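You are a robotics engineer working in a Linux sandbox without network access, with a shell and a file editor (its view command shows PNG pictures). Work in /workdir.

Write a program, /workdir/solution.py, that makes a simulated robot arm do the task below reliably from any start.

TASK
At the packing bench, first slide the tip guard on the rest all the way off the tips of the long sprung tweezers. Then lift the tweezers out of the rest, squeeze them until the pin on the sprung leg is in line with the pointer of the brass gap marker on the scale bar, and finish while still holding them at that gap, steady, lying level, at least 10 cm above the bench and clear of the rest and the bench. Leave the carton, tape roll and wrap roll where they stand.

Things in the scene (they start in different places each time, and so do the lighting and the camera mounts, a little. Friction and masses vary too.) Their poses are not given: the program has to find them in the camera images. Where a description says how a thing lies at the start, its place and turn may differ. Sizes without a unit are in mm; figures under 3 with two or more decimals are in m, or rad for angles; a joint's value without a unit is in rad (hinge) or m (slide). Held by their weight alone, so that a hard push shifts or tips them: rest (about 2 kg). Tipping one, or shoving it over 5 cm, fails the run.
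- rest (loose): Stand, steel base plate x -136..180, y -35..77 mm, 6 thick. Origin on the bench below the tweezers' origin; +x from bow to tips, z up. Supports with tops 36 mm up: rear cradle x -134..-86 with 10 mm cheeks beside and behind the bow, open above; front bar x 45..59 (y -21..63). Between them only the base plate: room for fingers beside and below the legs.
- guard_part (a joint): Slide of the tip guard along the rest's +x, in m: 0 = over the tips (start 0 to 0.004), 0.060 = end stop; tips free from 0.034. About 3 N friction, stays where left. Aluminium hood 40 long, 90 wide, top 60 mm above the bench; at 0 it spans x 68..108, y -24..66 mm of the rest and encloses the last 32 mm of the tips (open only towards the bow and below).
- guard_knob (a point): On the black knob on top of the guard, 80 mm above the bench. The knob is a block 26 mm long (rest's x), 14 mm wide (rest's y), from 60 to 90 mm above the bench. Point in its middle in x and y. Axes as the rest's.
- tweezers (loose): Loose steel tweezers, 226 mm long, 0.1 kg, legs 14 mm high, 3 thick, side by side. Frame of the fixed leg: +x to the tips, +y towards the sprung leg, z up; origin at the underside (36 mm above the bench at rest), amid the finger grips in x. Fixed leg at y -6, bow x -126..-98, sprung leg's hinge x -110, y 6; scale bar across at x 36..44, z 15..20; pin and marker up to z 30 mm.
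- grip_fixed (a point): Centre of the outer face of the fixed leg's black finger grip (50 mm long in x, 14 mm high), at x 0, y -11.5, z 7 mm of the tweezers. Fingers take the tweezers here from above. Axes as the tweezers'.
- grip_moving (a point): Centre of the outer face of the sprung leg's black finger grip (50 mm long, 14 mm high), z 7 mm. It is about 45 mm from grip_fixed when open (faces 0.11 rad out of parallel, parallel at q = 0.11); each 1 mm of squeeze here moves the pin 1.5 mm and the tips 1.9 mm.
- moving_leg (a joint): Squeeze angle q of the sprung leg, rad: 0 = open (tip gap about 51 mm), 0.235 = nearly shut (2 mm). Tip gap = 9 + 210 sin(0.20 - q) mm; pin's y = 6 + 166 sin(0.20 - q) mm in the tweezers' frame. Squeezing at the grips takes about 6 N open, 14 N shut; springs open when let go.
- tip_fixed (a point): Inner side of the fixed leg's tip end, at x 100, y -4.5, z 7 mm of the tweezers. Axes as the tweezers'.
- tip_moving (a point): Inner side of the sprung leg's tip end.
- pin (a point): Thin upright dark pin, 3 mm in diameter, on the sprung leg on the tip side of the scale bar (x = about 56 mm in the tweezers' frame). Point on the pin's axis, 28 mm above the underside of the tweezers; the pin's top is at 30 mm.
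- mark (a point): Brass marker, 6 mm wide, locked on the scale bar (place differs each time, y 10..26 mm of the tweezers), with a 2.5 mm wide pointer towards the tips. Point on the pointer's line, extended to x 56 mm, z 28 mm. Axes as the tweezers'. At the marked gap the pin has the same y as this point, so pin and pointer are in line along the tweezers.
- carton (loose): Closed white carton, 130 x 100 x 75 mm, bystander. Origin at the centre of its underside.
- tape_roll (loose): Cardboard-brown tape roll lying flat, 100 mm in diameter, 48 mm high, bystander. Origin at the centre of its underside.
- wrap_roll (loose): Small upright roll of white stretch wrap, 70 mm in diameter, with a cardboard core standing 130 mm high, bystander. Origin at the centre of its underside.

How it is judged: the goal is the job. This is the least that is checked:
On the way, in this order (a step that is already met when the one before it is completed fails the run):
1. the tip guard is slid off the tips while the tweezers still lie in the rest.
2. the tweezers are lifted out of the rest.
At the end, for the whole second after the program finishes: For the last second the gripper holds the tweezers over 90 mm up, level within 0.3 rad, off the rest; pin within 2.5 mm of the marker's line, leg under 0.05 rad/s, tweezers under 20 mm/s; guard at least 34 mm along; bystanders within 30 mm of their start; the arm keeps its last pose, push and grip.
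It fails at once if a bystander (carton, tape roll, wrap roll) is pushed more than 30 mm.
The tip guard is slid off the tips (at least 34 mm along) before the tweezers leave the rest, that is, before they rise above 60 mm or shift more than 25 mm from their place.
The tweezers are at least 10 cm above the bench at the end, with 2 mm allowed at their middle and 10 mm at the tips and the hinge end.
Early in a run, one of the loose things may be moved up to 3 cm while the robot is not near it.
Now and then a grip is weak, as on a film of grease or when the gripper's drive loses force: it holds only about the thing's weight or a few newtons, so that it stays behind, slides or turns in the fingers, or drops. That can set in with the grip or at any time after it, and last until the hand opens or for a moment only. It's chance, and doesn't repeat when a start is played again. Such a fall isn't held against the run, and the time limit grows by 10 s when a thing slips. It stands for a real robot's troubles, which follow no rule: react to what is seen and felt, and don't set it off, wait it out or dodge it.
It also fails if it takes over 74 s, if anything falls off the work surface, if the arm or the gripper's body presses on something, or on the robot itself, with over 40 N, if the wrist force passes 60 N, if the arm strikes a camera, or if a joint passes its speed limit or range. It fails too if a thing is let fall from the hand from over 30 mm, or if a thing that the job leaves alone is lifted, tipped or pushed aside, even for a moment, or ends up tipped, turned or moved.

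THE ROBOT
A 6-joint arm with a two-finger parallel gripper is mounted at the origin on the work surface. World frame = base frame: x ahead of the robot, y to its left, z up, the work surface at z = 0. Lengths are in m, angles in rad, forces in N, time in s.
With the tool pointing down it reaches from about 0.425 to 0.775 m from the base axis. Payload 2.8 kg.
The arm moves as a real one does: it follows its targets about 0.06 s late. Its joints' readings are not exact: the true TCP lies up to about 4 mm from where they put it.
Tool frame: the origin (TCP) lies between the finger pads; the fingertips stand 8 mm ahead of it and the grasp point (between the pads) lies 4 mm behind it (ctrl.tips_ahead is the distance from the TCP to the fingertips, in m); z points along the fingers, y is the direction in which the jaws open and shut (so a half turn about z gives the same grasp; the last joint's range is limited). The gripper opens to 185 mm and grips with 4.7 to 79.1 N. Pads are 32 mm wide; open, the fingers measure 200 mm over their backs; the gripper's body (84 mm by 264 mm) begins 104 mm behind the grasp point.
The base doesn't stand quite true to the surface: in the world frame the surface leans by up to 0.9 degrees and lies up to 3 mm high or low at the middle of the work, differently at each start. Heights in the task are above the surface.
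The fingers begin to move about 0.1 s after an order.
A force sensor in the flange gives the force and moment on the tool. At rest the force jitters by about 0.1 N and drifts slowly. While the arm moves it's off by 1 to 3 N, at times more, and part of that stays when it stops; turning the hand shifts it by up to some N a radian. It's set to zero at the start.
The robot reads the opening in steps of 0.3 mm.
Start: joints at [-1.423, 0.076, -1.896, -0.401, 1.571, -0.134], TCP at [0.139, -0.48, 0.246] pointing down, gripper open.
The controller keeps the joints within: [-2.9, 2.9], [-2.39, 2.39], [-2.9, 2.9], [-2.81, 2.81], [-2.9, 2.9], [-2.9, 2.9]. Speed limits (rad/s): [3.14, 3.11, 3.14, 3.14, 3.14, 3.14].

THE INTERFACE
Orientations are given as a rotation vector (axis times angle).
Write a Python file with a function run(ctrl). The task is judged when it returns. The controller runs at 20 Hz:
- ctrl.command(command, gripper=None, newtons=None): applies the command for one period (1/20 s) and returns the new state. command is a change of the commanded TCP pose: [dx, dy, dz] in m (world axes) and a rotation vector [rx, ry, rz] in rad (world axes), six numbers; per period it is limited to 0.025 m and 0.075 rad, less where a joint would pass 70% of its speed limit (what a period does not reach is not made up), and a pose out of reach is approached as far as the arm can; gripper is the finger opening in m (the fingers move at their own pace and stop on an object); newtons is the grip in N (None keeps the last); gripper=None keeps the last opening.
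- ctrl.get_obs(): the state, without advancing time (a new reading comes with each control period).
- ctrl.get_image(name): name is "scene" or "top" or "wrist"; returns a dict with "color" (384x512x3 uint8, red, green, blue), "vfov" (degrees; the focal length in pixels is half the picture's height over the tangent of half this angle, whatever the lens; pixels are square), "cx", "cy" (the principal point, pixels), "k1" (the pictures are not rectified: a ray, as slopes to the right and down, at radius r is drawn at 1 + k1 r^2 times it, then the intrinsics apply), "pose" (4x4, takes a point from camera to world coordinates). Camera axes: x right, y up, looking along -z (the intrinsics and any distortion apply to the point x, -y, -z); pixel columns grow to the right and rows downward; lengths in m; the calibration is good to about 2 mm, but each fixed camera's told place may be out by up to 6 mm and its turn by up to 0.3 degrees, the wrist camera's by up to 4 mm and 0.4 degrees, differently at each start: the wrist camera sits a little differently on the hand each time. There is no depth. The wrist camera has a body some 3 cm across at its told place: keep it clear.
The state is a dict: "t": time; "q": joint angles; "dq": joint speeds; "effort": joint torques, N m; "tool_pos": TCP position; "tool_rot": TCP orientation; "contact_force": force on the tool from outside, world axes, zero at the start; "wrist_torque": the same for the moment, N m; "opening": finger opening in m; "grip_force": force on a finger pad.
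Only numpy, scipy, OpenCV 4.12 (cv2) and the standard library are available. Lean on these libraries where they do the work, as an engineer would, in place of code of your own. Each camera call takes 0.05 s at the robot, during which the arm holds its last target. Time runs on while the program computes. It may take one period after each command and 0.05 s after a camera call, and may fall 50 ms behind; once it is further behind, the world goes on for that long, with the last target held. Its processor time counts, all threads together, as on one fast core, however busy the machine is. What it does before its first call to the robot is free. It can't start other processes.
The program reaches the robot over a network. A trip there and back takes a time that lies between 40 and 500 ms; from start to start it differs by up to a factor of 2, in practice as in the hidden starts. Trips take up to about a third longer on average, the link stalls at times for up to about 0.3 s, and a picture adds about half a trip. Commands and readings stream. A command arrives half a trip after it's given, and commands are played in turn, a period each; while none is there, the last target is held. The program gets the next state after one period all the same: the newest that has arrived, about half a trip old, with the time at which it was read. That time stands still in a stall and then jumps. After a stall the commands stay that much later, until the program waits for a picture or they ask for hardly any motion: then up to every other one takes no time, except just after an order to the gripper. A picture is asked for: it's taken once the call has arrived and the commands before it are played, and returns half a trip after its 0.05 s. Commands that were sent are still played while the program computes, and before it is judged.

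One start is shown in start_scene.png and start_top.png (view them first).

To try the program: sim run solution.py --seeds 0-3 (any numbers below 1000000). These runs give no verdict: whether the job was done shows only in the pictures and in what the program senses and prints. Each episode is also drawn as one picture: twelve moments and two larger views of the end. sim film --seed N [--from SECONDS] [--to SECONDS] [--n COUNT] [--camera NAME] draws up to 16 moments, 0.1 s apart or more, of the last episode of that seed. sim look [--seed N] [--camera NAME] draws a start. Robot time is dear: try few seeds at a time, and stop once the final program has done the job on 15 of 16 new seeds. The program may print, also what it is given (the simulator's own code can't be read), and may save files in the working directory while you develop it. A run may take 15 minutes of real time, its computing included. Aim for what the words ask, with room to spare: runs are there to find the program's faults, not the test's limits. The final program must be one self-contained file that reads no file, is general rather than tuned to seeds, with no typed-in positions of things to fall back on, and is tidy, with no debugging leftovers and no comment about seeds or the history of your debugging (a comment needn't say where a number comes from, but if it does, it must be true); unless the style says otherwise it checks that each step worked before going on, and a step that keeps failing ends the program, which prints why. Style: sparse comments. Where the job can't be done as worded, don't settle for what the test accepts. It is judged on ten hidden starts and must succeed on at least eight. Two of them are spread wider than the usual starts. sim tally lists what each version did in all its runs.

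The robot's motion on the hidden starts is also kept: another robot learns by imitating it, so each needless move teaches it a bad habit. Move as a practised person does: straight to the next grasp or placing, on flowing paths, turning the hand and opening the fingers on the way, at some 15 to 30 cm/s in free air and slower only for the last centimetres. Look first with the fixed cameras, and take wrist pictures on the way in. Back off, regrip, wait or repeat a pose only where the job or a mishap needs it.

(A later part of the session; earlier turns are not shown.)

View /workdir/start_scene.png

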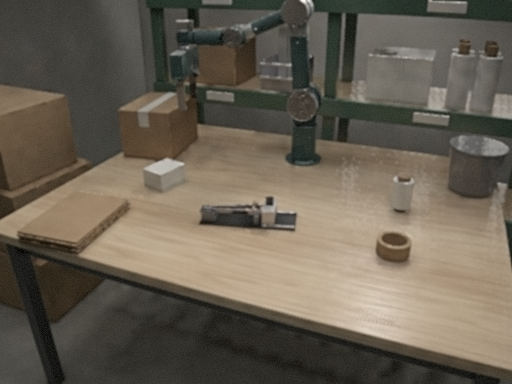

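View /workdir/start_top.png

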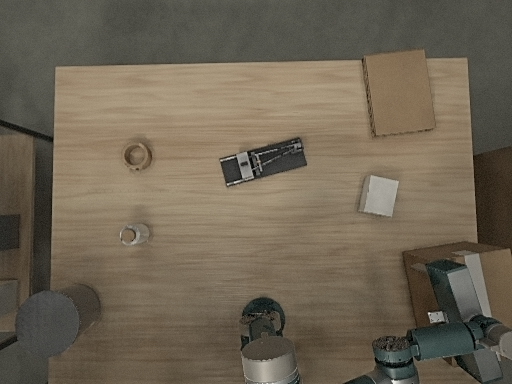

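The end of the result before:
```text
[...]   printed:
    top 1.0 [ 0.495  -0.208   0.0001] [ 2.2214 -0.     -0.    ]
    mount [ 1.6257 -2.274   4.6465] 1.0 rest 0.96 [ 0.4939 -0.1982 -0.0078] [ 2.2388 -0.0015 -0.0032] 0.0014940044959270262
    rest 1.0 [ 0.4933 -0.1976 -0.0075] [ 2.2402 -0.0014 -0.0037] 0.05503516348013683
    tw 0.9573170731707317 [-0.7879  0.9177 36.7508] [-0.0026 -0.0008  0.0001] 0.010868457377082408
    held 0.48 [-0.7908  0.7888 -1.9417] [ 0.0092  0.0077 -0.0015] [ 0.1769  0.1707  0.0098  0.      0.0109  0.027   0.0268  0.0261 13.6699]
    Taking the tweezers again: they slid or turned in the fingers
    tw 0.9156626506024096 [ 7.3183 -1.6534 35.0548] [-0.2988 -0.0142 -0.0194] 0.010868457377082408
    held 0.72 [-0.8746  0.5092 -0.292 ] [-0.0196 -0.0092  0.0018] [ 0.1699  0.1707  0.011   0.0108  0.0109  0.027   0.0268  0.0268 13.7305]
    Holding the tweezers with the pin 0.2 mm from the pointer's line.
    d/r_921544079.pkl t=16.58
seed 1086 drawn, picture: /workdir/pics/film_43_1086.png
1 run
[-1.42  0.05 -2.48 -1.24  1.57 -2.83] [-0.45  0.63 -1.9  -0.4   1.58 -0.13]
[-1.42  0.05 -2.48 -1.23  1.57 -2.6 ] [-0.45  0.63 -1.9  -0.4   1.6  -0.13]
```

```bash
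cd /workdir; cp solution.py sol_dbg.py; python3 - <<'E'
L=open('solution.py').read().split('\n')
open('solution.py','w').write('\n'.join(l for l in L if not l.endswith('#D')))
E
cat solution.py; awk 'length>120' solution.py
```

```text
"""Slide the tip guard off, lift the tweezers and squeeze them to the marked gap."""
import cv2
import numpy as np
from scipy.ndimage import maximum_filter
from scipy.optimize import least_squares
from scipy.spatial.transform import Rotation

MM = 0.001
PERIOD = 0.05
ACCELERATION = 0.8
TURN_RATE = 1.3
FAST = 0.28
SLOW = 0.07
ARM_OFFSET = 0.07  # of the hand from the plane in which the first joint points
WRIST_RANGE = 2.84
MARKER_BACK = 0.0337  # x of the marker's end towards the bow
BLOOM = 0.3  # pixels by which bright areas spread into dark ones

GUARD_GOAL = 0.054
GUARD_CLEAR = 0.044
GRASP_X = -0.007  # along the tweezers, towards their heavy end
GRASP_OPENING = 0.066
HOLD_Q = 0.05  # squeeze for the lift, short of any marked gap
HOLD_HEIGHT = 0.124
GAP_TOLERANCE = 0.001
GRIP_NEWTONS = 30
MAX_TURN = np.array([np.inf, 0.3, 0.3])  # heading, pitch, roll: keeps the gripper's body off the bench


class Failure(Exception):
    pass


# ---------------------------------------------------------------- geometry

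def frame(pos=(0, 0, 0), rotvec=(0, 0, 0)):
    T = np.eye(4)
    T[:3, :3] = cv2.Rodrigues(np.array(rotvec, float))[0]
    T[:3, 3] = pos
    return T


FLIP = frame(rotvec=(np.pi, 0, 0))  # between the tool frame and one with z up


def apply(T, points):
    return np.asarray(points) @ T[:3, :3].T + T[:3, 3]


def at(T, x, y, z):
    """World position of a point given in mm in the frame T."""
    return apply(T, np.array([x, y, z]) * MM)


def angles_of(T):
    return Rotation.from_matrix(T[:3, :3]).as_euler("ZYX")


def pin_y(q):
    return 0.006 + 0.166 * np.sin(0.2 - q)


def grip_width(q, x):
    """Opening at which pads centred on x hold the leg at q; splayed grips bear on the pads' front edges."""
    return 0.0231 + 0.110 * np.sin(0.2 - q) + x * (0.11 - q) + 0.012 * np.maximum(0.11 - q, 0)


def jaw_frame(q, x, z):
    """The point between such pads, in the tweezers' frame, with x bisecting the two grips."""
    return frame((x, -0.0115 + grip_width(q, x) / 2, z), (0, 0, (0.11 - q) / 2))


def floor_height(point):
    """Height of the bench or the rest below a point in the rest's frame, with the guard slid off."""
    x, y = point[:2] / MM
    boxes = [(-136, 180, -35, 77, 6), (-134, -86, -20, 20, 46), (45, 59, -21, 63, 36), (64, 180, -30, 72, 14),
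             (110, 170, -24, 66, 90)]
    return MM * max(top * (x0 - 3 < x < x1 + 3 and y0 - 3 < y < y1 + 3) for x0, x1, y0, y1, top in boxes)


def edge(a, b, count):
    """Short pieces of the edge a-b (mm), whose left side, seen from above, is the bright one."""
    a, b = np.array(a) * MM, np.array(b) * MM
    points = a + np.outer((np.arange(count) + 0.5) / count, b - a)
    return np.stack([points, points + (b - a) * MM / np.linalg.norm(b - a)], 1)


def leg_edges(x0, x1, y, z, count):
    return np.vstack([edge((x0, y - 1.5, z), (x1, y - 1.5, z), count),
                      edge((x1, y + 1.5, z), (x0, y + 1.5, z), count)])


PLATE = np.vstack([edge((40, -35, 6), (-90, -35, 6), 20), edge((-130, 77, 6), (40, 77, 6), 20),
                   edge((-136, 30, 6), (-136, 72, 6), 10), edge((180, 58, 6), (180, -16, 6), 10)])
GUARD = np.vstack([edge((68, 62, 60), (68, -20, 60), 14), edge((108, -14, 60), (108, 56, 60), 14),
                   edge((98, 14, 90), (78, 14, 90), 8), edge((78, 28, 90), (98, 28, 90), 8)])
FIXED_LEG = np.vstack([leg_edges(-90, 32, -6, 14, 18), leg_edges(62, 98, -6, 11.5, 10),
                       edge((36, 54, 20), (36, -4, 20), 14), edge((44, -4, 20), (44, 54, 20), 14),
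                       edge((43, 56, 20), (37, 56, 20), 8), edge((37, -7.5, 20), (43, -7.5, 20), 8),
                       edge((-126, 6, 14), (-126, -6, 14), 4), edge((100, -6.5, 11.5), (100, -5.5, 11.5), 5)])
SPRUNG_LEG = np.vstack([leg_edges(30, 140, 0, 14, 16), leg_edges(174, 208, 0, 11.5, 10),
                        edge((210, -0.5, 11.5), (210, 0.5, 11.5), 5)])


def rest_edges(slide):
    return np.vstack([PLATE, GUARD + [slide, 0, 0]])


def tweezer_edges(q):
    return np.vstack([FIXED_LEG, apply(frame((-0.110, 0.006, 0), (0, 0, 0.2 - q)), SPRUNG_LEG)])


OPEN_TWEEZERS = tweezer_edges(0)


def pad_edges(opening):
    y = opening / 2 / MM
    return np.vstack([edge((12, -y, 8), (-12, -y, 8), 8), edge((-14.6, -y, 4), (-14.6, -y, -48), 12),
                      edge((-12, y, 8), (12, y, 8), 8), edge((-14.6, y, -48), (-14.6, y, 4), 12)])


# ------------------------------------------------------------------ vision

class View:
    """One picture with its camera model."""

    def __init__(self, image):
        color = cv2.GaussianBlur(image["color"].astype(np.float32), (0, 0), 0.7)
        red, green, blue = cv2.split(color)
        self.light = green + (red - blue).clip(0)  # wood stands out from glossy dark steel too
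        self.warmth = (red - blue) / (red + 20)
        self.steel = blue - np.maximum(red - 1.12 * blue, 0)  # bright metal stands out from wood too
        self.free = np.ones_like(red)
        self.focal = len(red) / 2 / np.tan(np.radians(image["vfov"]) / 2)
        self.centre = np.array([image["cx"], image["cy"]])
        self.k1 = image["k1"]
        self.pose = np.array(image["pose"])

    def project(self, points):
        local = (points - self.pose[:3, 3]) @ self.pose[:3, :3]
        ray = local[..., :2] * [-1, 1] / local[..., 2:]
        return self.centre + self.focal * ray * (1 + self.k1 * (ray ** 2).sum(-1, keepdims=True))

    @staticmethod
    def sample(channel, pixels):
        return cv2.remap(channel, pixels.astype(np.float32), None, cv2.INTER_LINEAR)

    def flatten(self, channel, T, xs, ys, z):
        """The picture laid onto the plane at height z of the frame T; rows are ys."""
        x, y = np.meshgrid(xs, ys)
        return self.sample(channel, self.project(apply(T, np.dstack([x, y, np.full_like(x, z)]))))

    def set_hand(self, hand, opening, mount):
        """Correct the wrist camera's place and mask out the gripper."""
        self.pose[:3, 3] += hand[:3, :3] @ mount
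        parts = [[(x, y, -108) for x in (18, -42) for y in (-132, 132)]]
        for side in (-1, 1):
            parts.append([(x, side * (opening / 2 / MM + y), z) for x in (-16, 16)
                          for y, z in ((-1, 9), (9, 9), (-1, -108), (24, -108))])
        for part in parts:
            pixels = self.project(apply(hand, np.array(part) * MM))
            cv2.fillConvexPoly(self.free, cv2.convexHull(np.int32(np.round(pixels))), 0)

    def contrast(self, channel, edges, reach):
        """Rise in brightness across each edge piece, in half-pixel steps up to reach either side."""
        ends = self.project(edges)
        along = ends[:, 1] - ends[:, 0]
        normal = along[:, ::-1] * [1, -1] / np.linalg.norm(along, axis=1, keepdims=True)
        steps = np.arange(-reach - 1, reach + 1.1, 0.5)
        pixels = ends[:, :1] + normal[:, None] * steps[:, None]
        values, free = self.sample(channel, pixels), self.sample(self.free, pixels) > 0.99
        rise = (values[:, 4:] - values[:, :-4]) / (2 * values.mean(1, keepdims=True) + 20).clip(20)
        return ends[:, 0], normal, rise * (free[:, 4:] & free[:, :-4]), free[:, len(steps) // 2]

    def scores(self, channel, candidates, reach=1):
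        """How well each of several sets of edge pieces lies on the picture's edges."""
        batches = np.array_split(np.array(candidates), len(candidates) // 100 + 1)
        rises = [self.contrast(channel, batch.reshape(-1, 2, 3), reach)[2].max(1) for batch in batches]
        return np.concatenate(rises).clip(0, 0.12).reshape(len(candidates), -1).mean(1)

    def pick(self, channel, model, options, reach=1):
        return options[self.scores(channel, [model(option) for option in options], reach).argmax()]

    def fit(self, channel, model, start, spread, reaches):
        """Pull model(x) onto the picture's edges; returns x and the share of visible pieces that match."""
        x = start = np.array(start, float)
        spread = np.array(spread)
        for reach in reaches:
            pixels, normal, rise, seen = self.contrast(channel, model(x), reach)
            offsets = np.linspace(-reach, reach, rise.shape[1])
            best = (rise * (1 - 0.4 * (offsets / reach) ** 2)).argmax(1).clip(1, len(offsets) - 2)
            a, b, c = (rise[np.arange(len(rise)), best + k] for k in (-1, 0, 1))
            shift = offsets[best] + (0.25 * (c - a) / (2 * b - a - c).clip(1e-3)).clip(-0.5, 0.5)
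            target = pixels + normal * (shift + BLOOM)[:, None]
            weight = (b > 0.035) * np.minimum(b / 0.12, 1)

            def misses(p):
                return ((self.project(model(p)[:, 0]) - target) * normal).sum(1)

            def residuals(p):
                miss = misses(p) / (0.2 * reach)
                robust = 0.2 * reach * np.sign(miss) * np.sqrt(np.log1p(miss ** 2))
                return np.r_[weight * robust, (p - start) / spread]

            x = least_squares(residuals, x, x_scale=spread, max_nfev=8, ftol=1e-3).x
        return x, np.sum((weight > 0) & (abs(misses(x)) < 1)) / max(seen.sum(), len(seen) / 2)

    def fit_body(self, channel, edges, T, joint, spread, reaches):
        """Fit a body with one joint; returns its pose, the joint's value and the match."""
        x, match = self.fit(channel, lambda p: apply(T @ frame(p[:3], p[3:6]), edges(p[6])),
                            [0, 0, 0, 0, 0, 0, joint], spread, reaches)
        return T @ frame(x[:3], x[3:6]), x[6], match

    def search(self, channel, patches, T, half_size, z, cell, yaws):
        """Best place near T for a flat pattern of patches (x0, x1, y0, y1 in mm, shade)."""
        axis = np.arange(-half_size, half_size, cell)
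        flat = self.flatten(channel, T, axis, axis, z)
        radius = int(np.hypot(*np.abs(patches)[:, :4].reshape(-1, 2, 2).max((0, 2))) * MM / cell) + 1
        grid = np.arange(-radius, radius + 1) * cell / MM
        x, y = np.meshgrid(grid, grid)
        results = []
        for yaw in yaws:
            u, v = x * np.cos(yaw) + y * np.sin(yaw), y * np.cos(yaw) - x * np.sin(yaw)
            pattern = np.full(x.shape, np.nan, np.float32)
            for x0, x1, y0, y1, shade in patches:
                pattern[(u > x0) & (u < x1) & (v > y0) & (v < y1)] = shade
            pattern = np.nan_to_num(pattern - np.nanmean(pattern))
            response = cv2.matchTemplate(flat, pattern / np.abs(pattern).sum(), cv2.TM_CCORR)
            _, value, _, (i, j) = cv2.minMaxLoc(response)
            results.append((value, axis[i + radius], axis[j + radius], yaw))
        _, x, y, yaw = max(results)
        return T @ frame((x, y, 0), (0, 0, yaw))


def find_rest_from_top(view):
    look = [(-178, 178, -76, 76, 1), (-158, 158, -56, 56, 0), (46, 86, -45, 45, 1)]
    shade = np.log(view.light + 10) + 2 * view.warmth.clip(0, 0.3)
    centre = view.search(shade, look, frame((0.6, 0, 0)), 0.5, 0.015, 0.006, np.radians(np.arange(0, 360, 8)))
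    rest, _, match = view.fit_body(view.light, rest_edges, centre @ frame((-0.022, -0.021, 0)), 0.002,
                                   [0.02, 0.02, 0.001, 0.001, 0.001, 0.2, 0.002], (4, 2))
    return rest, match


def find_rest_from_wrist(view, rest):
    look = [(-32, 32, -36, 36, 0), (-20, 20, -45, 45, 1), (-15, 15, -8, 8, 0)]
    knob = view.search(view.steel, look, rest @ frame((0.090, 0.021, 0)), 0.11, 0.060, 0.002,
                       np.radians(np.arange(-20, 21, 4)))
    return view.fit_body(view.light, rest_edges, knob @ frame((-0.090, -0.021, 0)), 0.002,
                         [0.02, 0.02, 0.008, 0.008, 0.008, 0.1, 0.004], (8, 4, 2))


def track_rest(view, rest):
    """The rest and the guard's slide after a push; the tweezers show if the rest was dragged along."""
    dragged = view.pick(view.steel, lambda x: apply(rest, OPEN_TWEEZERS + [x, 0, 0.036]),
                        np.arange(-0.006, 0.056, 0.002), 2)
    rest = rest @ frame((dragged if dragged > 0.007 else 0, 0, 0))
    slide = view.pick(view.light, lambda s: apply(rest, GUARD + [s, 0, 0]), np.arange(0, 0.062, 0.001))
    return view.fit_body(view.light, rest_edges, rest, slide, [0.003, 0.005, 0.001, 0.003, 0.003, 0.03, 0.01], (5, 2))


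def find_mark(view, tweezers, tolerance=0.0035):
    """The marker's y on the scale bar, or None if it is not where this pose puts the bar."""
    xs, ys = np.arange(26, 56, 0.25) * MM, np.arange(3, 33, 0.25) * MM
    warmth = view.flatten(view.warmth, tweezers, xs, ys, 0.026)
    across = warmth[:, abs(xs - 0.041) < 0.003].mean(1)
    threshold = (across.max() + np.percentile(across, 20)) / 2
    if across.max() < threshold + 0.06:
        return None
    y = np.average(ys, weights=(across - threshold).clip(0))
    along = warmth[abs(ys - y) < 0.0025].mean(0)
    rise = xs[np.argmax((along[1:] > threshold) & (along[:-1] <= threshold))]
    return y if abs(rise - MARKER_BACK) < tolerance else None


def find_seated_tweezers(view, rest):
    seat = view.pick(view.steel, lambda T: apply(T, OPEN_TWEEZERS),
                     [rest @ frame((x, 0, 0.036)) for x in np.arange(-0.006, 0.0121, 0.002)], 2)
    tweezers, _, match = view.fit_body(view.steel, tweezer_edges, seat, 0,
                                       [0.005, 0.01, 0.002, 0.01, 0.01, 0.05, 0.005], (6, 3, 2))
    return tweezers, match


def find_fallen_tweezers(view, rest, mark):
    """Try all headings about each brass-coloured spot, at several heights, and refine the best."""
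    axis = np.arange(-0.3, 0.3, 0.0015)
    guesses = []
    for z in (0.002, 0.02, 0.04):
        flat = view.flatten(view.warmth * view.free, rest, axis, axis, z + 0.026)
        flat = cv2.GaussianBlur(flat, (0, 0), 1)
        spots = flat * cv2.morphologyEx(flat, cv2.MORPH_TOPHAT, np.ones((11, 11)))
        spots *= spots == maximum_filter(spots, 11)
        for j, i in zip(*np.unravel_index(np.argsort(spots, None)[-3:], spots.shape)):
            guesses += [rest @ frame((axis[i], axis[j], z), (0, 0, yaw)) @ frame((-0.041, -mark, 0))
                        for yaw in np.radians(np.arange(0, 360, 2.5))]
    scores = view.scores(view.steel, [apply(T, OPEN_TWEEZERS[::3]) for T in guesses], 3)
    fits = [view.fit_body(view.steel, tweezer_edges, guesses[k], 0,
                          [0.02, 0.02, 0.02, 0.1, 0.1, 0.1, 0.005], (8, 5, 3, 2)) for k in np.argsort(scores)[-4:]]
    tweezers, _, match = max(fits, key=lambda fit: fit[2])
    local = np.linalg.inv(rest) @ tweezers
    floor = [floor_height(at(local, x, y, 0)) for x, y in ((-110, 0), (40, -6), (40, 36))]
    if local[2, 3] < 0.012 and max(floor) < 0.007:  # on the bench or the plate, whose heights are known
        flat = rest @ frame((*local[:2, 3], np.mean(floor)), (0, 0, angles_of(local)[0]))
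        tilt = 0.002 + 10 * np.ptp(floor)
        tweezers, _, match = view.fit_body(view.steel, tweezer_edges, flat, 0,
                                           [0.01, 0.01, 0.0002, tilt, tilt / 4, 0.05, 0.005], (6, 3, 2))
    return tweezers, match


def find_held_tweezers(view, jaws, q, depth):
    """The tweezers about their expected place in the jaws; returns their pose, q and the match."""
< truncated lines 311-313 >
... apply(T, edges),
                      [jaws @ frame(rotvec=(0, 0, yaw)) @ seat for yaw in np.arange(-0.06, 0.041, 0.01)], 2)
    return view.fit_body(view.steel, tweezer_edges, guess, q, [0.003, 0.003, 0.005, 0.01, 0.06, 0.03, 0.01], (6, 3, 2))


# ------------------------------------------------------------------ motion

def rounded_path(start, legs):
    """Dense points and speed limits along legs of (end point, speed, radius of the corner there)."""
    points, limits = [start], []
    u = np.linspace(0, 1, 30)[1:, None]
    for (corner, speed, radius), (beyond, next_speed, _) in zip(legs, legs[1:] + legs[-1:]):
        sides = [points[-1] - corner, beyond - corner]
        entry, leave = (corner + side * min(radius / max(np.linalg.norm(side), 1e-9), 0.98) for side in sides)
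        points += list(points[-1] + u * (entry - points[-1]))
        limits += [speed] * len(u)
        if radius:
            points += list((1 - u) ** 2 * entry + 2 * u * (1 - u) * corner + u ** 2 * leave)
            a, b = corner - entry, leave - corner
            tangent = (1 - u) * a + u * b
            curvature = np.linalg.norm(np.cross(a, b)) / (2 * np.linalg.norm(tangent, axis=1) ** 3 + 1e-15)
            limits += list(np.minimum(max(speed, next_speed), np.sqrt(ACCELERATION / (curvature + 1e-6))))
    return np.array(points), np.array(limits)


def reachable_heading(pos, heading):
    """The nearest heading that keeps the last joint in range."""
    base = np.arctan2(pos[1], pos[0]) - np.arcsin(ARM_OFFSET / np.hypot(*pos[:2]))
    return base + np.clip((heading - base + np.pi) % (2 * np.pi) - np.pi, -WRIST_RANGE, WRIST_RANGE)


class Arm:
    """Keeps the commanded pose: a position, and heading, pitch and roll away from pointing down."""

    def __init__(self, ctrl):
        self.ctrl = ctrl
        self.state = ctrl.get_obs()
        self.pos = np.array(self.state["tool_pos"])
        self.angles = angles_of(self.hand() @ FLIP)
        self.opening = self.state["opening"]

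    def hand(self):
        return frame(self.state["tool_pos"], self.state["tool_rot"])

    def step(self, pos, angles, opening=None):
        turn = Rotation.from_euler("ZYX", angles) * Rotation.from_euler("ZYX", self.angles).inv()
        self.state = self.ctrl.command(np.r_[pos - self.pos, turn.as_rotvec()], opening, GRIP_NEWTONS)
        self.pos, self.angles = pos, angles
        if opening is not None:
            self.opening = opening

    def move(self, legs, angles, opening=None, stop=None, turn_span=(0, 1)):
        """Follow the legs, turning to angles over a share of the way; False if stop() cut it short."""
        points, limits = rounded_path(self.pos, legs)
        ds = np.linalg.norm(np.diff(points, axis=0), axis=1) + 1e-9
        s = np.r_[0, np.cumsum(ds)]
        first, turn = self.angles, np.r_[reachable_heading(points[-1], angles[0]), angles[1:]] - self.angles
        span = np.array(turn_span) * s[-1]
        limits = np.minimum(limits, TURN_RATE * np.ptp(span) / max(np.linalg.norm(turn), 1e-6))
        squared = np.r_[0, np.minimum(limits[1:], limits[:-1]), 0] ** 2
        speeds = np.sqrt((squared + 2 * ACCELERATION * abs(s[:, None] - s)).min(1))
        times = np.r_[0, np.cumsum(2 * ds / (speeds[1:] + speeds[:-1]))]
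        progress = np.interp(np.arange(PERIOD, times[-1] + PERIOD, PERIOD), times, s)
        progress = np.convolve(np.r_[0, 0, progress, s[-1], s[-1]], np.ones(3) / 3, "valid")
        for distance in progress:
            pos = np.array([np.interp(distance, s, column) for column in points.T])
            self.step(pos, first + turn * np.interp(distance, span, (0, 1)), opening)
            opening = None
            if stop and stop():
                return False
        return True

    def wait(self, done, timeout=2.5):
        for _ in range(round(timeout / PERIOD)):
            if done():
                return True
            self.step(self.pos, self.angles)
        return done()

    def ease_fingers(self, opening, speed, stop=None):
        count = int(abs(opening - self.opening) / speed / PERIOD) + 1
        for value in np.linspace(self.opening, opening, count + 1)[1:]:
            self.step(self.pos, self.angles, value)
            if stop and stop():
                return

    def fingers_arrived(self, tolerance):
        return abs(self.state["opening"] - self.opening) < tolerance

    def force_watch(self, limit):
        """A test for the force on the tool having changed by more than limit from now."""
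        base = np.array(self.state["contact_force"])
        return lambda: np.linalg.norm(self.state["contact_force"] - base) > limit

    def picture(self, name):
        view = View(self.ctrl.get_image(name))
        self.state = self.ctrl.get_obs()
        if not self.wait(lambda: np.linalg.norm(self.state["tool_pos"] - self.pos) < 0.003, 0.6):
            self.pos = np.array(self.state["tool_pos"])
        return view


# --------------------------------------------------------------------- job

class Job:
    def __init__(self, ctrl):
        self.arm = Arm(ctrl)
        self.rest = self.slide = self.mount = self.mark = None

    def run(self):
        self.approach()
        view = self.open_guard()
        for _ in range(5):
            grasp, depth = self.plan_grasp(self.locate_tweezers(view))
            trouble = self.grip(grasp) or self.lift(grasp, depth) or self.squeeze(depth)
            if not trouble:
                return
            print("Taking the tweezers again:", trouble)
            view = self.let_go(grasp, depth)
        raise Failure("the tweezers could not be held at the marked gap")

    def look(self):
        view = self.arm.picture("wrist")
        view.set_hand(self.arm.hand(), self.arm.state["opening"], self.mount)
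        return view

    def along_rest(self):
        return [angles_of(self.rest)[0], 0, 0]

    def above_tweezers(self):
        return at(self.rest, -8, 9, 130)

    def seat(self, depth):
        """The jaws' pose at which open tweezers lie in the rest, clear of its rear cheek."""
        return self.rest @ frame((0.004, 0.001, 0.036)) @ jaw_frame(0, GRASP_X, depth)

    def approach(self):
        """Find the rest from the top camera, go above it, and measure it and the camera's mount."""
        arm = self.arm
        for _ in range(3):
            self.rest, match = find_rest_from_top(arm.picture("top"))
            if match > 0.3:
                break
        else:
            raise Failure("the rest is not in the top camera's picture")
        goal = at(self.rest, 40, 21, 155)
        bend = (arm.pos + goal) / 2
        bend[:2] *= max(0.52 / np.hypot(*bend[:2]), 1)  # keeps the swing within reach
        bend[2] = arm.pos[2]
        arm.move([(bend, FAST, 0.3), (goal, FAST, 0)], self.along_rest(), opening=0.120)
        for _ in range(3):
            view = arm.picture("wrist")
            hand, opening = arm.hand(), arm.state["opening"]
            pads = pad_edges(opening)
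            self.mount, pad_match = view.fit(view.light, lambda p: apply(hand, pads - p), [0, 0, 0], [0.004] * 3,
                                             (10, 5, 2))
            view.set_hand(hand, opening, self.mount)
            rest, self.slide, match = find_rest_from_wrist(view, self.rest)
            if min(match, pad_match) > 0.5:
                self.rest = rest
                return
        raise Failure("the wrist camera does not make out the rest and the fingers")

    def open_guard(self):
        """Push the knob with closed fingers; returns the picture that shows the tips free."""
        arm = self.arm
        place = self.rest[:3, 3].copy()
        for _ in range(3):
            # The push falls slightly, so that friction presses the rest onto the bench.
            start, end = 59 + self.slide / MM, 59 + GUARD_GOAL / MM
            behind = at(self.rest, start - 14, 21, 84.5)
            above = np.r_[behind[:2], max(arm.pos[2] - 0.04, behind[2] + 0.035)]
            pushed = arm.move([(above, FAST, 0.03), (behind + [0, 0, 0.015], FAST, 0), (behind, SLOW, 0.007),
                               (at(self.rest, start + 5, 21, 84), 0.05, 0), (at(self.rest, end, 21, 81.5), 0.1, 0)],
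                              self.along_rest(), opening=0.003, stop=arm.force_watch(20), turn_span=(0, 0.4))
            back = arm.pos + self.rest[:3, :3] @ [-0.012, 0, 0.002 if pushed else 0.02]
            arm.move([(back, 0.15, 0.01), (self.above_tweezers(), FAST, 0)], self.along_rest(), opening=GRASP_OPENING)
            view = self.look()
            self.rest, self.slide, match = track_rest(view, self.rest)
            if match < 0.5:
                raise Failure("lost sight of the rest after pushing the guard")
            if self.slide > GUARD_CLEAR:
                return view
            if np.linalg.norm(self.rest[:3, 3] - place) > 0.015:
                raise Failure("the guard sticks and takes the rest along")
        raise Failure("the guard does not slide off the tips")

    def locate_tweezers(self, view):
        for height in (200, 270, None):
            tweezers, match = find_seated_tweezers(view, self.rest)
            if match < 0.85 and self.mark is not None:
                tweezers, match = max((tweezers, match), find_fallen_tweezers(view, self.rest, self.mark),
                                      key=lambda found: found[1])
            mark = self.mark or find_mark(view, tweezers, 0.006)
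            if match > 0.65 and mark is not None:
                self.mark = mark
                return tweezers
            if height:
                self.arm.move([(at(self.rest, -8, 9, height), FAST, 0)], self.along_rest(), opening=0.15)
                view = self.look()
        raise Failure("the tweezers are not to be seen lying upright")

    def plan_grasp(self, tweezers):
        """The jaws' pose, and their height in the tweezers' frame: as deep as the floor allows."""
        tips = np.array([(x, y, -8) for x in (-16, 0, 16) for y in (-40, -30, -20, 20, 30, 40)]) * MM
        for depth in np.arange(-1, 19) * MM:
            grasp = tweezers @ jaw_frame(0, GRASP_X, depth)
            grasp[:3, :3] = Rotation.from_euler("ZYX", angles_of(grasp).clip(-MAX_TURN, MAX_TURN)).as_matrix()
            points = apply(np.linalg.inv(self.rest) @ grasp, tips)
            if all(point[2] > floor_height(point) + 0.0038 for point in points):
                return grasp, depth
        raise Failure("the tweezers lie where the fingers cannot get round them")

    def holding(self):
        state = self.arm.state
        return state["grip_force"] > 3 and state["opening"] < grip_width(HOLD_Q, GRASP_X) + 0.003

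    def grip(self, grasp):
        arm = self.arm
        blocked = arm.force_watch(15)
        legs = [(at(grasp, 0, 0, 60), FAST, 0.025), (at(grasp, 0, 0, 25), FAST, 0), (at(grasp, 0, 0, 0), SLOW, 0)]
        if not arm.move(legs, angles_of(grasp), opening=GRASP_OPENING, stop=blocked, turn_span=(0, 0.6)):
            return "the fingers met something on the way down"
        arm.ease_fingers(0.050, 0.2)
        arm.ease_fingers(grip_width(HOLD_Q, GRASP_X), 0.04)
        if not arm.wait(lambda: self.holding() and arm.fingers_arrived(0.002)):
            return "the fingers did not get hold"

    def lift(self, grasp, depth):
        """Lift and level, ending above the seat, where the rest would catch a fall."""
        seat = self.seat(depth)
        goal = grasp if np.linalg.norm(grasp[:2, 3] - seat[:2, 3]) < 0.011 else seat
        height = self.rest[2, 3] + HOLD_HEIGHT + depth
        legs = [(grasp[:3, 3] + [0, 0, 0.012], 0.05, 0), (np.r_[grasp[:2, 3], height], 0.17, 0.02),
                (np.r_[goal[:2, 3], height], 0.17, 0)]
        if goal is grasp:
            del legs[1]
        if not self.arm.move(legs, [angles_of(goal)[0], 0, 0], stop=lambda: not self.holding(), turn_span=(0.5, 1)):
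            return "the grip gave way in the lift"

    def squeeze(self, depth):
        """Close to the marked gap, then check it and the hold in the wrist picture and correct."""
        arm = self.arm
        q = HOLD_Q
        for _ in range(5):
            goal = 0.2 - np.arcsin((self.mark - 0.006) / 0.166)
            arm.ease_fingers(arm.opening + grip_width(goal, GRASP_X) - grip_width(q, GRASP_X), 0.025,
                             stop=lambda: not self.holding())
            arm.wait(lambda: not self.holding(), 0.25)
            if not self.holding():
                return "the grip gave way in the squeeze"
            view = self.look()
            tweezers, q, match = find_held_tweezers(view, arm.hand() @ FLIP, goal, depth)
            mark = find_mark(view, tweezers)
            slip = np.linalg.inv(arm.hand() @ FLIP) @ tweezers @ jaw_frame(q, GRASP_X, depth)
            if match < 0.35 or mark is None or np.linalg.norm(slip[:3, 3]) > 0.009 or slip[2, 2] < np.cos(0.11):
                return "they slid or turned in the fingers"
            arm.wait(lambda: arm.fingers_arrived(0.001) or not self.holding(), 0.5)
            if not (self.holding() and arm.fingers_arrived(0.001)):
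                return "the fingers do not keep their opening"
            self.mark = (self.mark + mark) / 2
            if abs(pin_y(q) - self.mark) < GAP_TOLERANCE:
                print("Holding the tweezers with the pin %.1f mm from the pointer's line."
                      % (abs(pin_y(q) - self.mark) / MM))
                return None
        return "the pin does not settle on the mark"

    def let_go(self, grasp, depth):
        """Set the tweezers down if they are still in the fingers; returns a fresh picture from above."""
        arm = self.arm

        def empty():
            return arm.state["grip_force"] < 0.2 and arm.state["opening"] < arm.opening + 0.001

        seat = self.seat(depth)
        place = seat if np.linalg.norm(seat[:2, 3] - arm.pos[:2]) < 0.015 else grasp
        end = place[:3, 3] + [0, 0, 0.004]  # the opening fingers let them down the last bit
        drop = arm.pos[2] - end[2]
        if drop > 0.003 and not empty():
            blocked = arm.force_watch(12)
            legs = [(end + [0, 0, 0.7 * drop], 0.17, 0.2 * drop), (end + [0, 0, min(0.02, drop / 3)], 0.17, 0),
                    (end, SLOW, 0)]
            arm.move(legs, angles_of(place), opening=grip_width(HOLD_Q, GRASP_X),
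                     stop=lambda: empty() or blocked(), turn_span=(0, 0.6))
        arm.ease_fingers(0.052, 0.06)
        arm.step(arm.pos, arm.angles, GRASP_OPENING)
        arm.wait(lambda: arm.fingers_arrived(0.008))
        above = self.above_tweezers()
        clear = np.r_[arm.pos[:2], max(arm.pos[2], above[2] - 0.02)]
        arm.move([(clear, FAST, 0.015), (above, FAST, 0)], self.along_rest(), opening=0.1, turn_span=(0.5, 1))
        return self.look()


def run(ctrl):
    try:
        Job(ctrl).run()
    except Failure as failure:
        print("Stopped:", failure)
```

```bash
cd /workdir; python3 - <<'E'
s=open('solution.py').read()
def rep(a,b,n=1):
    global s
    assert s.count(a)==n,a
    s=s.replace(a,b)
def between(a,b,new):
    global s
    i=s.index(a);j=s.index(b,i);s=s[:i]+new+s[j:]
between("    def let_go","def run(ctrl)",'''    def empty(self):
        state = self.arm.state
        return state["grip_force"] < 0.2 and state["opening"] < self.arm.opening + 0.001

    def set_down(self, grasp, depth):
        arm = self.arm
        seat = self.seat(depth)
        place = seat if np.linalg.norm(seat[:2, 3] - arm.pos[:2]) < 0.015 else grasp
        end = place[:3, 3] + [0, 0, 0.004]  # the opening fingers let them down the last bit
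        drop = arm.pos[2] - end[2]
        if drop > 0.003:
            blocked = arm.force_watch(12)
            legs = [(end + [0, 0, 0.7 * drop], 0.17, 0.2 * drop), (end + [0, 0, min(0.02, drop / 3)], 0.17, 0),
                    (end, SLOW, 0)]
            arm.move(legs, angles_of(place), opening=grip_width(HOLD_Q, GRASP_X),
                     stop=lambda: self.empty() or blocked(), turn_span=(0, 0.6))
        arm.ease_fingers(0.052, 0.06)
        arm.step(arm.pos, arm.angles, GRASP_OPENING)
        if not arm.wait(lambda: arm.fingers_arrived(0.008)):
            raise Failure("the fingers do not open")

    def let_go(self, grasp, depth):
        """Set the tweezers down if they are still in the fingers; returns a fresh picture from above."""
        arm = self.arm
        if arm.opening < GRASP_OPENING and not self.empty():
            self.set_down(grasp, depth)
        above = self.above_tweezers()
        clear = np.r_[arm.pos[:2], max(arm.pos[2], above[2] - 0.02)]
        arm.move([(clear, FAST, 0.015), (above, FAST, 0)], self.along_rest(), opening=0.1, turn_span=(0.5, 1))
        return self.look()


''')
between("            self.mount, pad_match","    def open_guard",'''            mount, match = view.fit(view.light, lambda p: apply(hand, pads - p), [0, 0, 0], [0.004] * 3, (10, 5, 2))
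            self.mount = mount if match > 0.5 else np.zeros(3)
            view.set_hand(hand, opening, self.mount)
            rest, self.slide, match = find_rest_from_wrist(view, self.rest)
            if match > 0.5:
                self.rest = rest
                return
        raise Failure("the wrist camera does not make out the rest")

''')
rep('"Taking the tweezers again:"','"Letting go of the tweezers:"')
rep('''    centre = view.search(shade, look, frame((0.6, 0, 0)), 0.5,''','''    centre = view.search(shade, look, frame((MID_REACH, 0, 0)), 0.5,''')
rep("WRIST_RANGE = 2.84\n","WRIST_RANGE = 2.84\nMID_REACH = 0.6\n")
rep('''            # The push falls slightly, so that friction presses the rest onto the bench.
            start, end = 59 + self.slide / MM, 59 + GUARD_GOAL / MM
''','''            start, end = (KNOB_TOUCH + slide / MM for slide in (self.slide, GUARD_GOAL))
''')
rep('''            pushed = arm.move(''','''            # The push falls slightly, so that friction presses the rest onto the bench.
            pushed = arm.move(''')
rep("GUARD_GOAL = 0.054\n","KNOB_TOUCH = 59  # mm: the TCP's x in the rest when the fingers touch the knob at slide 0\nGUARD_GOAL = 0.054\n")
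rep('''    def run(self):
''','''    def run(self):
        """grip, lift and squeeze each return None, or what went wrong."""
''')
open('solution.py','w').write(s)
E
awk 'length>120' solution.py; sim run solution.py --seeds 5000-5015
```

```text
seed 5000: ran (10.82 s)
  peaks (forces smoothed over 0.04 s; joint_speed as a share of its limit): {'wrist_N': 4.84, 'joint_speed': 0.32}
  printed:
    Holding the tweezers with the pin 0.7 mm from the pointer's line.
seed 5001: ran (11.18 s)
  peaks (forces smoothed over 0.04 s; joint_speed as a share of its limit): {'wrist_N': 4.74, 'joint_speed': 0.28}
  printed:
    Holding the tweezers with the pin 0.3 mm from the pointer's line.
seed 5002: ran (10.94 s)
  peaks (forces smoothed over 0.04 s; joint_speed as a share of its limit): {'wrist_N': 4.69, 'joint_speed': 0.32}
  printed:
    Holding the tweezers with the pin 0.4 mm from the pointer's line.
seed 5003: ran (11.05 s)
  peaks (forces smoothed over 0.04 s; joint_speed as a share of its limit): {'wrist_N': 4.51, 'joint_speed': 0.25}
  printed:
    Holding the tweezers with the pin 0.3 mm from the pointer's line.
seed 5004: ran (11.14 s)
  peaks (forces smoothed over 0.04 s; joint_speed as a share of its limit): {'wrist_N': 4.83, 'joint_speed': 0.25}
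  printed:
    Holding the tweezers with the pin 0.4 mm from the pointer's line.
seed 5005: ran (11.49 s)
  peaks (forces smoothed over 0.04 s; joint_speed as a share of its limit): {'wrist_N': 4.63, 'joint_speed': 0.2}
  printed:
    Holding the tweezers with the pin 0.1 mm from the pointer's line.
seed 5006: ran (11.23 s)
  peaks (forces smoothed over 0.04 s; joint_speed as a share of its limit): {'wrist_N': 4.82, 'joint_speed': 0.26}
  printed:
    Holding the tweezers with the pin 0.1 mm from the pointer's line.
seed 5007: ran (10.72 s)
  peaks (forces smoothed over 0.04 s; joint_speed as a share of its limit): {'wrist_N': 5.09, 'joint_speed': 0.27}
  printed:
    Holding the tweezers with the pin 0.2 mm from the pointer's line.
seed 5008: ran (11.01 s)
  peaks (forces smoothed over 0.04 s; joint_speed as a share of its limit): {'wrist_N': 4.64, 'joint_speed': 0.25}
  printed:
    Holding the tweezers with the pin 0.5 mm from the pointer's line.
seed 5009: ran (10.82 s)
  peaks (forces smoothed over 0.04 s; joint_speed as a share of its limit): {'wrist_N': 4.71, 'joint_speed': 0.22}
  printed:
    Holding the tweezers with the pin 0.2 mm from the pointer's line.
seed 5010: ran (10.57 s)
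  peaks (forces smoothed over 0.04 s; joint_speed as a share of its limit): {'wrist_N': 4.6, 'joint_speed': 0.23}
  printed:
    Holding the tweezers with the pin 0.2 mm from the pointer's line.
seed 5011: ran (11.07 s)
  peaks (forces smoothed over 0.04 s; joint_speed as a share of its limit): {'wrist_N': 4.66, 'joint_speed': 0.24}
  printed:
    Holding the tweezers with the pin 0.2 mm from the pointer's line.
seed 5012: ran (11.38 s)
  peaks (forces smoothed over 0.04 s; joint_speed as a share of its limit): {'wrist_N': 5.03, 'joint_speed': 0.25}
  printed:
    Holding the tweezers with the pin 0.1 mm from the pointer's line.
seed 5013: ran (11.44 s)
  peaks (forces smoothed over 0.04 s; joint_speed as a share of its limit): {'wrist_N': 4.94, 'joint_speed': 0.22}
  printed:
    Holding the tweezers with the pin 0.2 mm from the pointer's line.
seed 5014: ran (11.4 s)
  peaks (forces smoothed over 0.04 s; joint_speed as a share of its limit): {'wrist_N': 4.64, 'joint_speed': 0.22}
  printed:
    Holding the tweezers with the pin 0.3 mm from the pointer's line.
seed 5015: ran (10.99 s)
  peaks (forces smoothed over 0.04 s; joint_speed as a share of its limit): {'wrist_N': 4.86, 'joint_speed': 0.28}
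  printed:
    Holding the tweezers with the pin 0.3 mm from the pointer's line.
seed 5000 drawn, picture: /workdir/pics/film_59_5000.png
seed 5001 drawn, picture: /workdir/pics/film_59_5001.png
seed 5002 drawn, picture: /workdir/pics/film_59_5002.png
seed 5003 drawn, picture: /workdir/pics/film_59_5003.png
seed 5004 drawn, picture: /workdir/pics/film_59_5004.png
seed 5005 drawn, picture: /workdir/pics/film_59_5005.png
seed 5006 drawn, picture: /workdir/pics/film_59_5006.png
seed 5007 drawn, picture: /workdir/pics/film_59_5007.png
seed 5008 drawn, picture: /workdir/pics/film_59_5008.png
seed 5009 drawn, picture: /workdir/pics/film_59_5009.png
seed 5010 drawn, picture: /workdir/pics/film_59_5010.png
seed 5011 drawn, picture: /workdir/pics/film_59_5011.png
seed 5012 drawn, picture: /workdir/pics/film_59_5012.png
seed 5013 drawn, picture: /workdir/pics/film_59_5013.png
seed 5014 drawn, picture: /workdir/pics/film_59_5014.png
seed 5015 drawn, picture: /workdir/pics/film_59_5015.png
16 run
```

```bash
cd /workdir; python3 - <<'E'
import cv2,numpy as np
a=[]
for s in range(5000,5016):
    im=cv2.imread(f'pics/film_59_{s}.png');c=cv2.resize(im[675:1060,170:400],None,fx=1.25,fy=1.25,interpolation=cv2.INTER_CUBIC)
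    cv2.putText(c,str(s),(2,470),0,.7,(0,255,255),2);a.append(c)
cv2.imwrite('d/m.png',np.vstack([np.hstack(a[:8]),np.hstack(a[8:])]))
E
sim tally solution.py
```

View /workdir/d/m.png

View /workdir/pics/film_59_5007.png

```text
versions 1-2: 3 runs
version 3, dev.py: 2 runs, on seeds 3-4; peak wrist force 12 N, highest fall 0 mm, largest shift of a thing to be left alone 0 mm
version 4, dev.py: 3 runs, on seeds 3-5; peak wrist force 5 N, highest fall 0 mm, largest shift of a thing to be left alone 0 mm
version 5, dev.py: 3 runs, on seeds 6-8; peak wrist force 5 N, highest fall 57 mm, largest shift of a thing to be left alone 0 mm
version 6, dev.py: 3 runs, on seeds 6-7,9; peak wrist force 5 N, highest fall 52 mm, largest shift of a thing to be left alone 0 mm
version 7, dev.py: 8 runs, on seeds 124-131; peak wrist force 26 N, highest fall 0 mm, largest shift of a thing to be left alone 0 mm
version 8, dev.py: 10 runs, on seeds 200-209; peak wrist force 5 N, highest fall 0 mm, largest shift of a thing to be left alone 0 mm
version 9, dev.py: 4 runs, on seeds 300-303; peak wrist force 11 N, highest fall 79 mm, largest shift of a thing to be left alone 0 mm
version 10, dev.py: 3 runs, on seeds 301-302,304; peak wrist force 6 N, highest fall 89 mm, largest shift of a thing to be left alone 0 mm
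version 11, dev.py: 2 runs, on seeds 302,304; peak wrist force 39 N, highest fall 90 mm, largest shift of a thing to be left alone 0 mm
version 12, dev.py: 1 runs, on seeds 1086; peak wrist force 5 N, highest fall 0 mm, largest shift of a thing to be left alone 0 mm
version 13, dev.py: 1 runs, on seeds 1086; peak wrist force 5 N, highest fall 0 mm, largest shift of a thing to be left alone 0 mm
version 14, solution.py as it stands: 16 runs, on seeds 5000-5015; peak wrist force 5 N, highest fall 0 mm, largest shift of a thing to be left alone 0 mm
```

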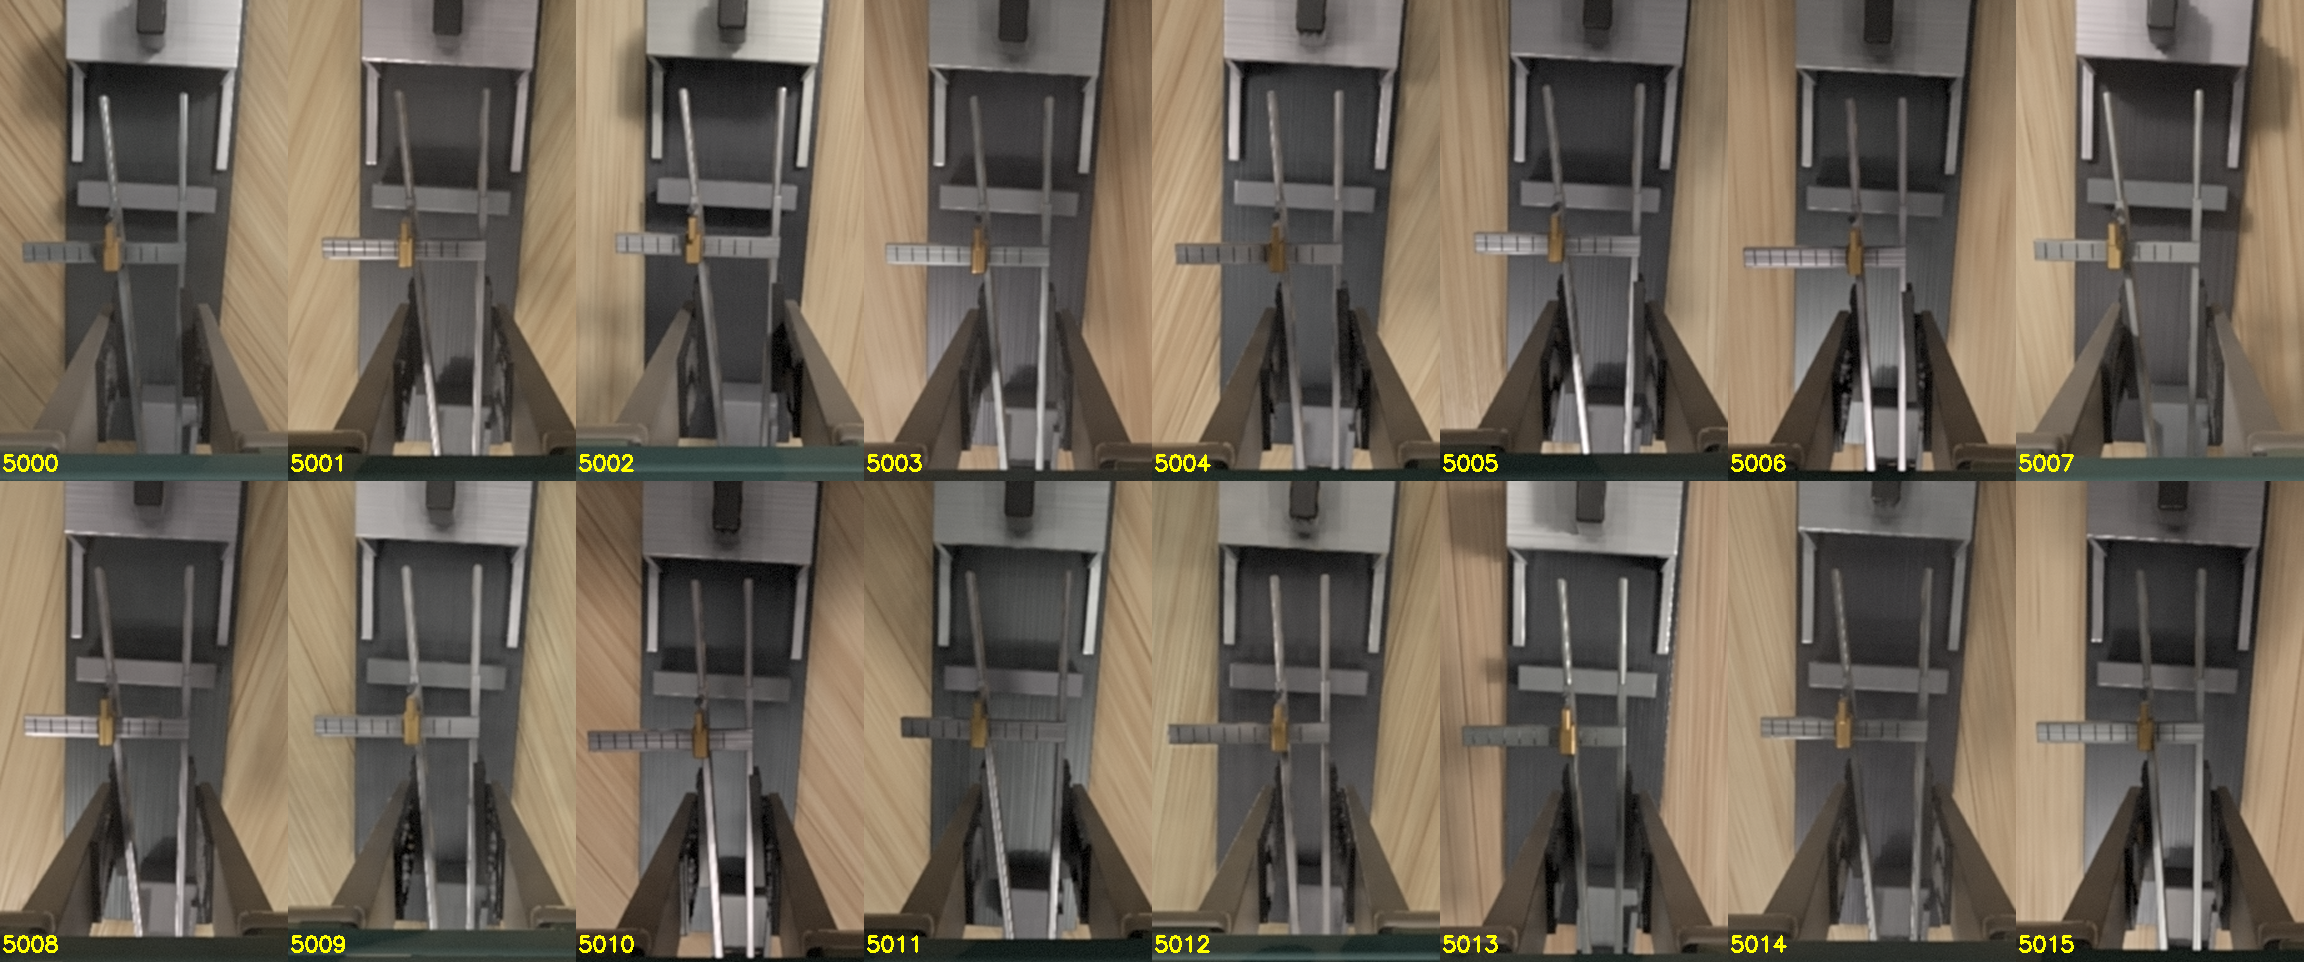

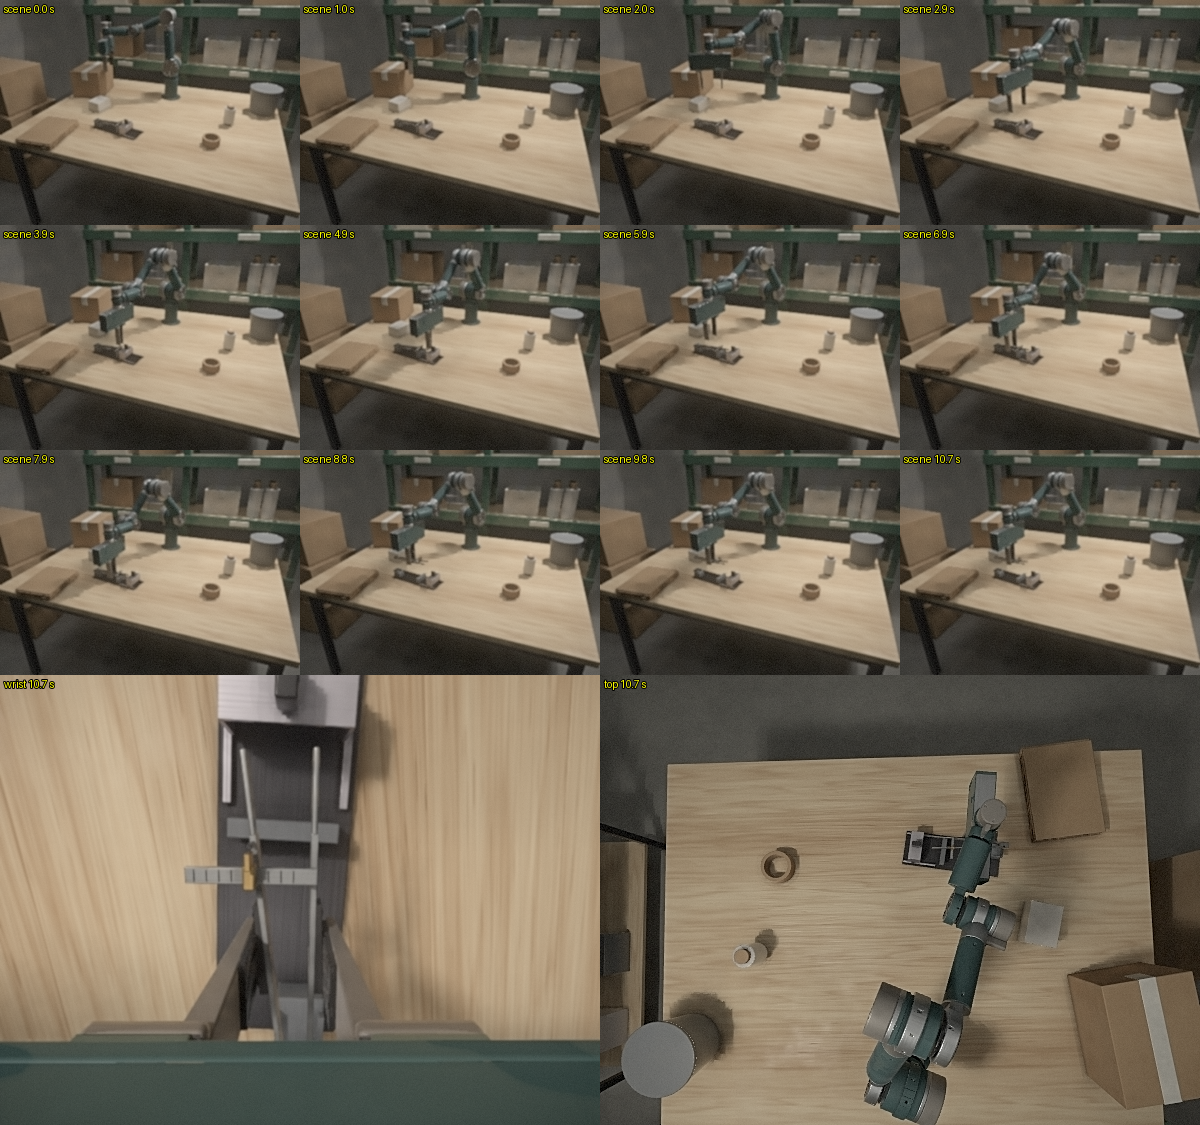

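```bash
cd /workdir; cat > /tmp/mock.py <<'E'
import sys; sys.path.insert(0,'/workdir')
from solution import *
class C:
    def __init__(s,pos,R,held,op): s.p=pos.copy();s.R=R;s.held=held;s.o=s.g=op;s.log=[]
    def get_obs(s): return dict(tool_pos=s.p.copy(),tool_rot=s.R.as_rotvec(),opening=s.o,grip_force=8.*(s.held and s.o<.046),contact_force=np.zeros(3))
    def command(s,c,g=None,n=None):
        assert np.isfinite(c).all() and np.linalg.norm(c[:3])<.025 and np.linalg.norm(c[3:])<.075
        s.p+=c[:3];s.R=Rotation.from_rotvec(c[3:])*s.R;s.g=s.g if g is None else g;s.o+=np.clip(s.g-s.o,-.009,.009)
        s.log.append((s.p[2],s.o,s.held and s.o<.046))
        if s.o>.046:s.held=False
        return s.get_obs()
rest=frame((.55,0,0),(0,0,1.6))
for name,h,held,op in(('held high',.088,1,.03),('held low',.005,1,.04),('dropped',.088,0,.03),('at grasp',0,1,.04),('blocked',.02,0,GRASP_OPENING)):
    g=rest@frame((0,0,.036))@jaw_frame(0,GRASP_X,-.001);c=C(g[:3,3]+[0,0,h],Rotation.from_matrix((g@FLIP)[:3,:3]),held,op)
    j=Job(c);j.rest=rest;j.look=lambda:None;j.let_go(g,-.001);L=np.array(c.log)
    rel=L[L[:,2]>0]; print(name,'steps',len(L),'min z %.3f'%L[:,0].min(),'released at',rel[-1,0].round(3) if len(rel) else None,'end',c.p.round(3),round(c.o,3))
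E
python3 /tmp/mock.py; grep -n "print\|open(" solution.py; mkdir -p dev && mv a*.py probe*.py inj*.py mk.py lg.py show.py vis.py dev.py sol_dbg.py plan.json d dev/; rm -rf __pycache__; ls
```

```text
held high steps 42 min z 0.039 released at 0.039 end [ 0.541 -0.008  0.13 ] 0.1
held low steps 21 min z 0.040 released at 0.04 end [ 0.541 -0.008  0.13 ] 0.1
dropped steps 6 min z 0.123 released at None end [ 0.541 -0.008  0.13 ] 0.084
at grasp steps 21 min z 0.035 released at 0.035 end [ 0.541 -0.008  0.13 ] 0.1
blocked steps 15 min z 0.055 released at None end [ 0.541 -0.008  0.13 ] 0.1
433:            print("Letting go of the tweezers:", trouble)
578:                print("Holding the tweezers with the pin %.1f mm from the pointer's line."
619:        print("Stopped:", failure)
dev
pics
solution.py
start_scene.png
start_top.png
```

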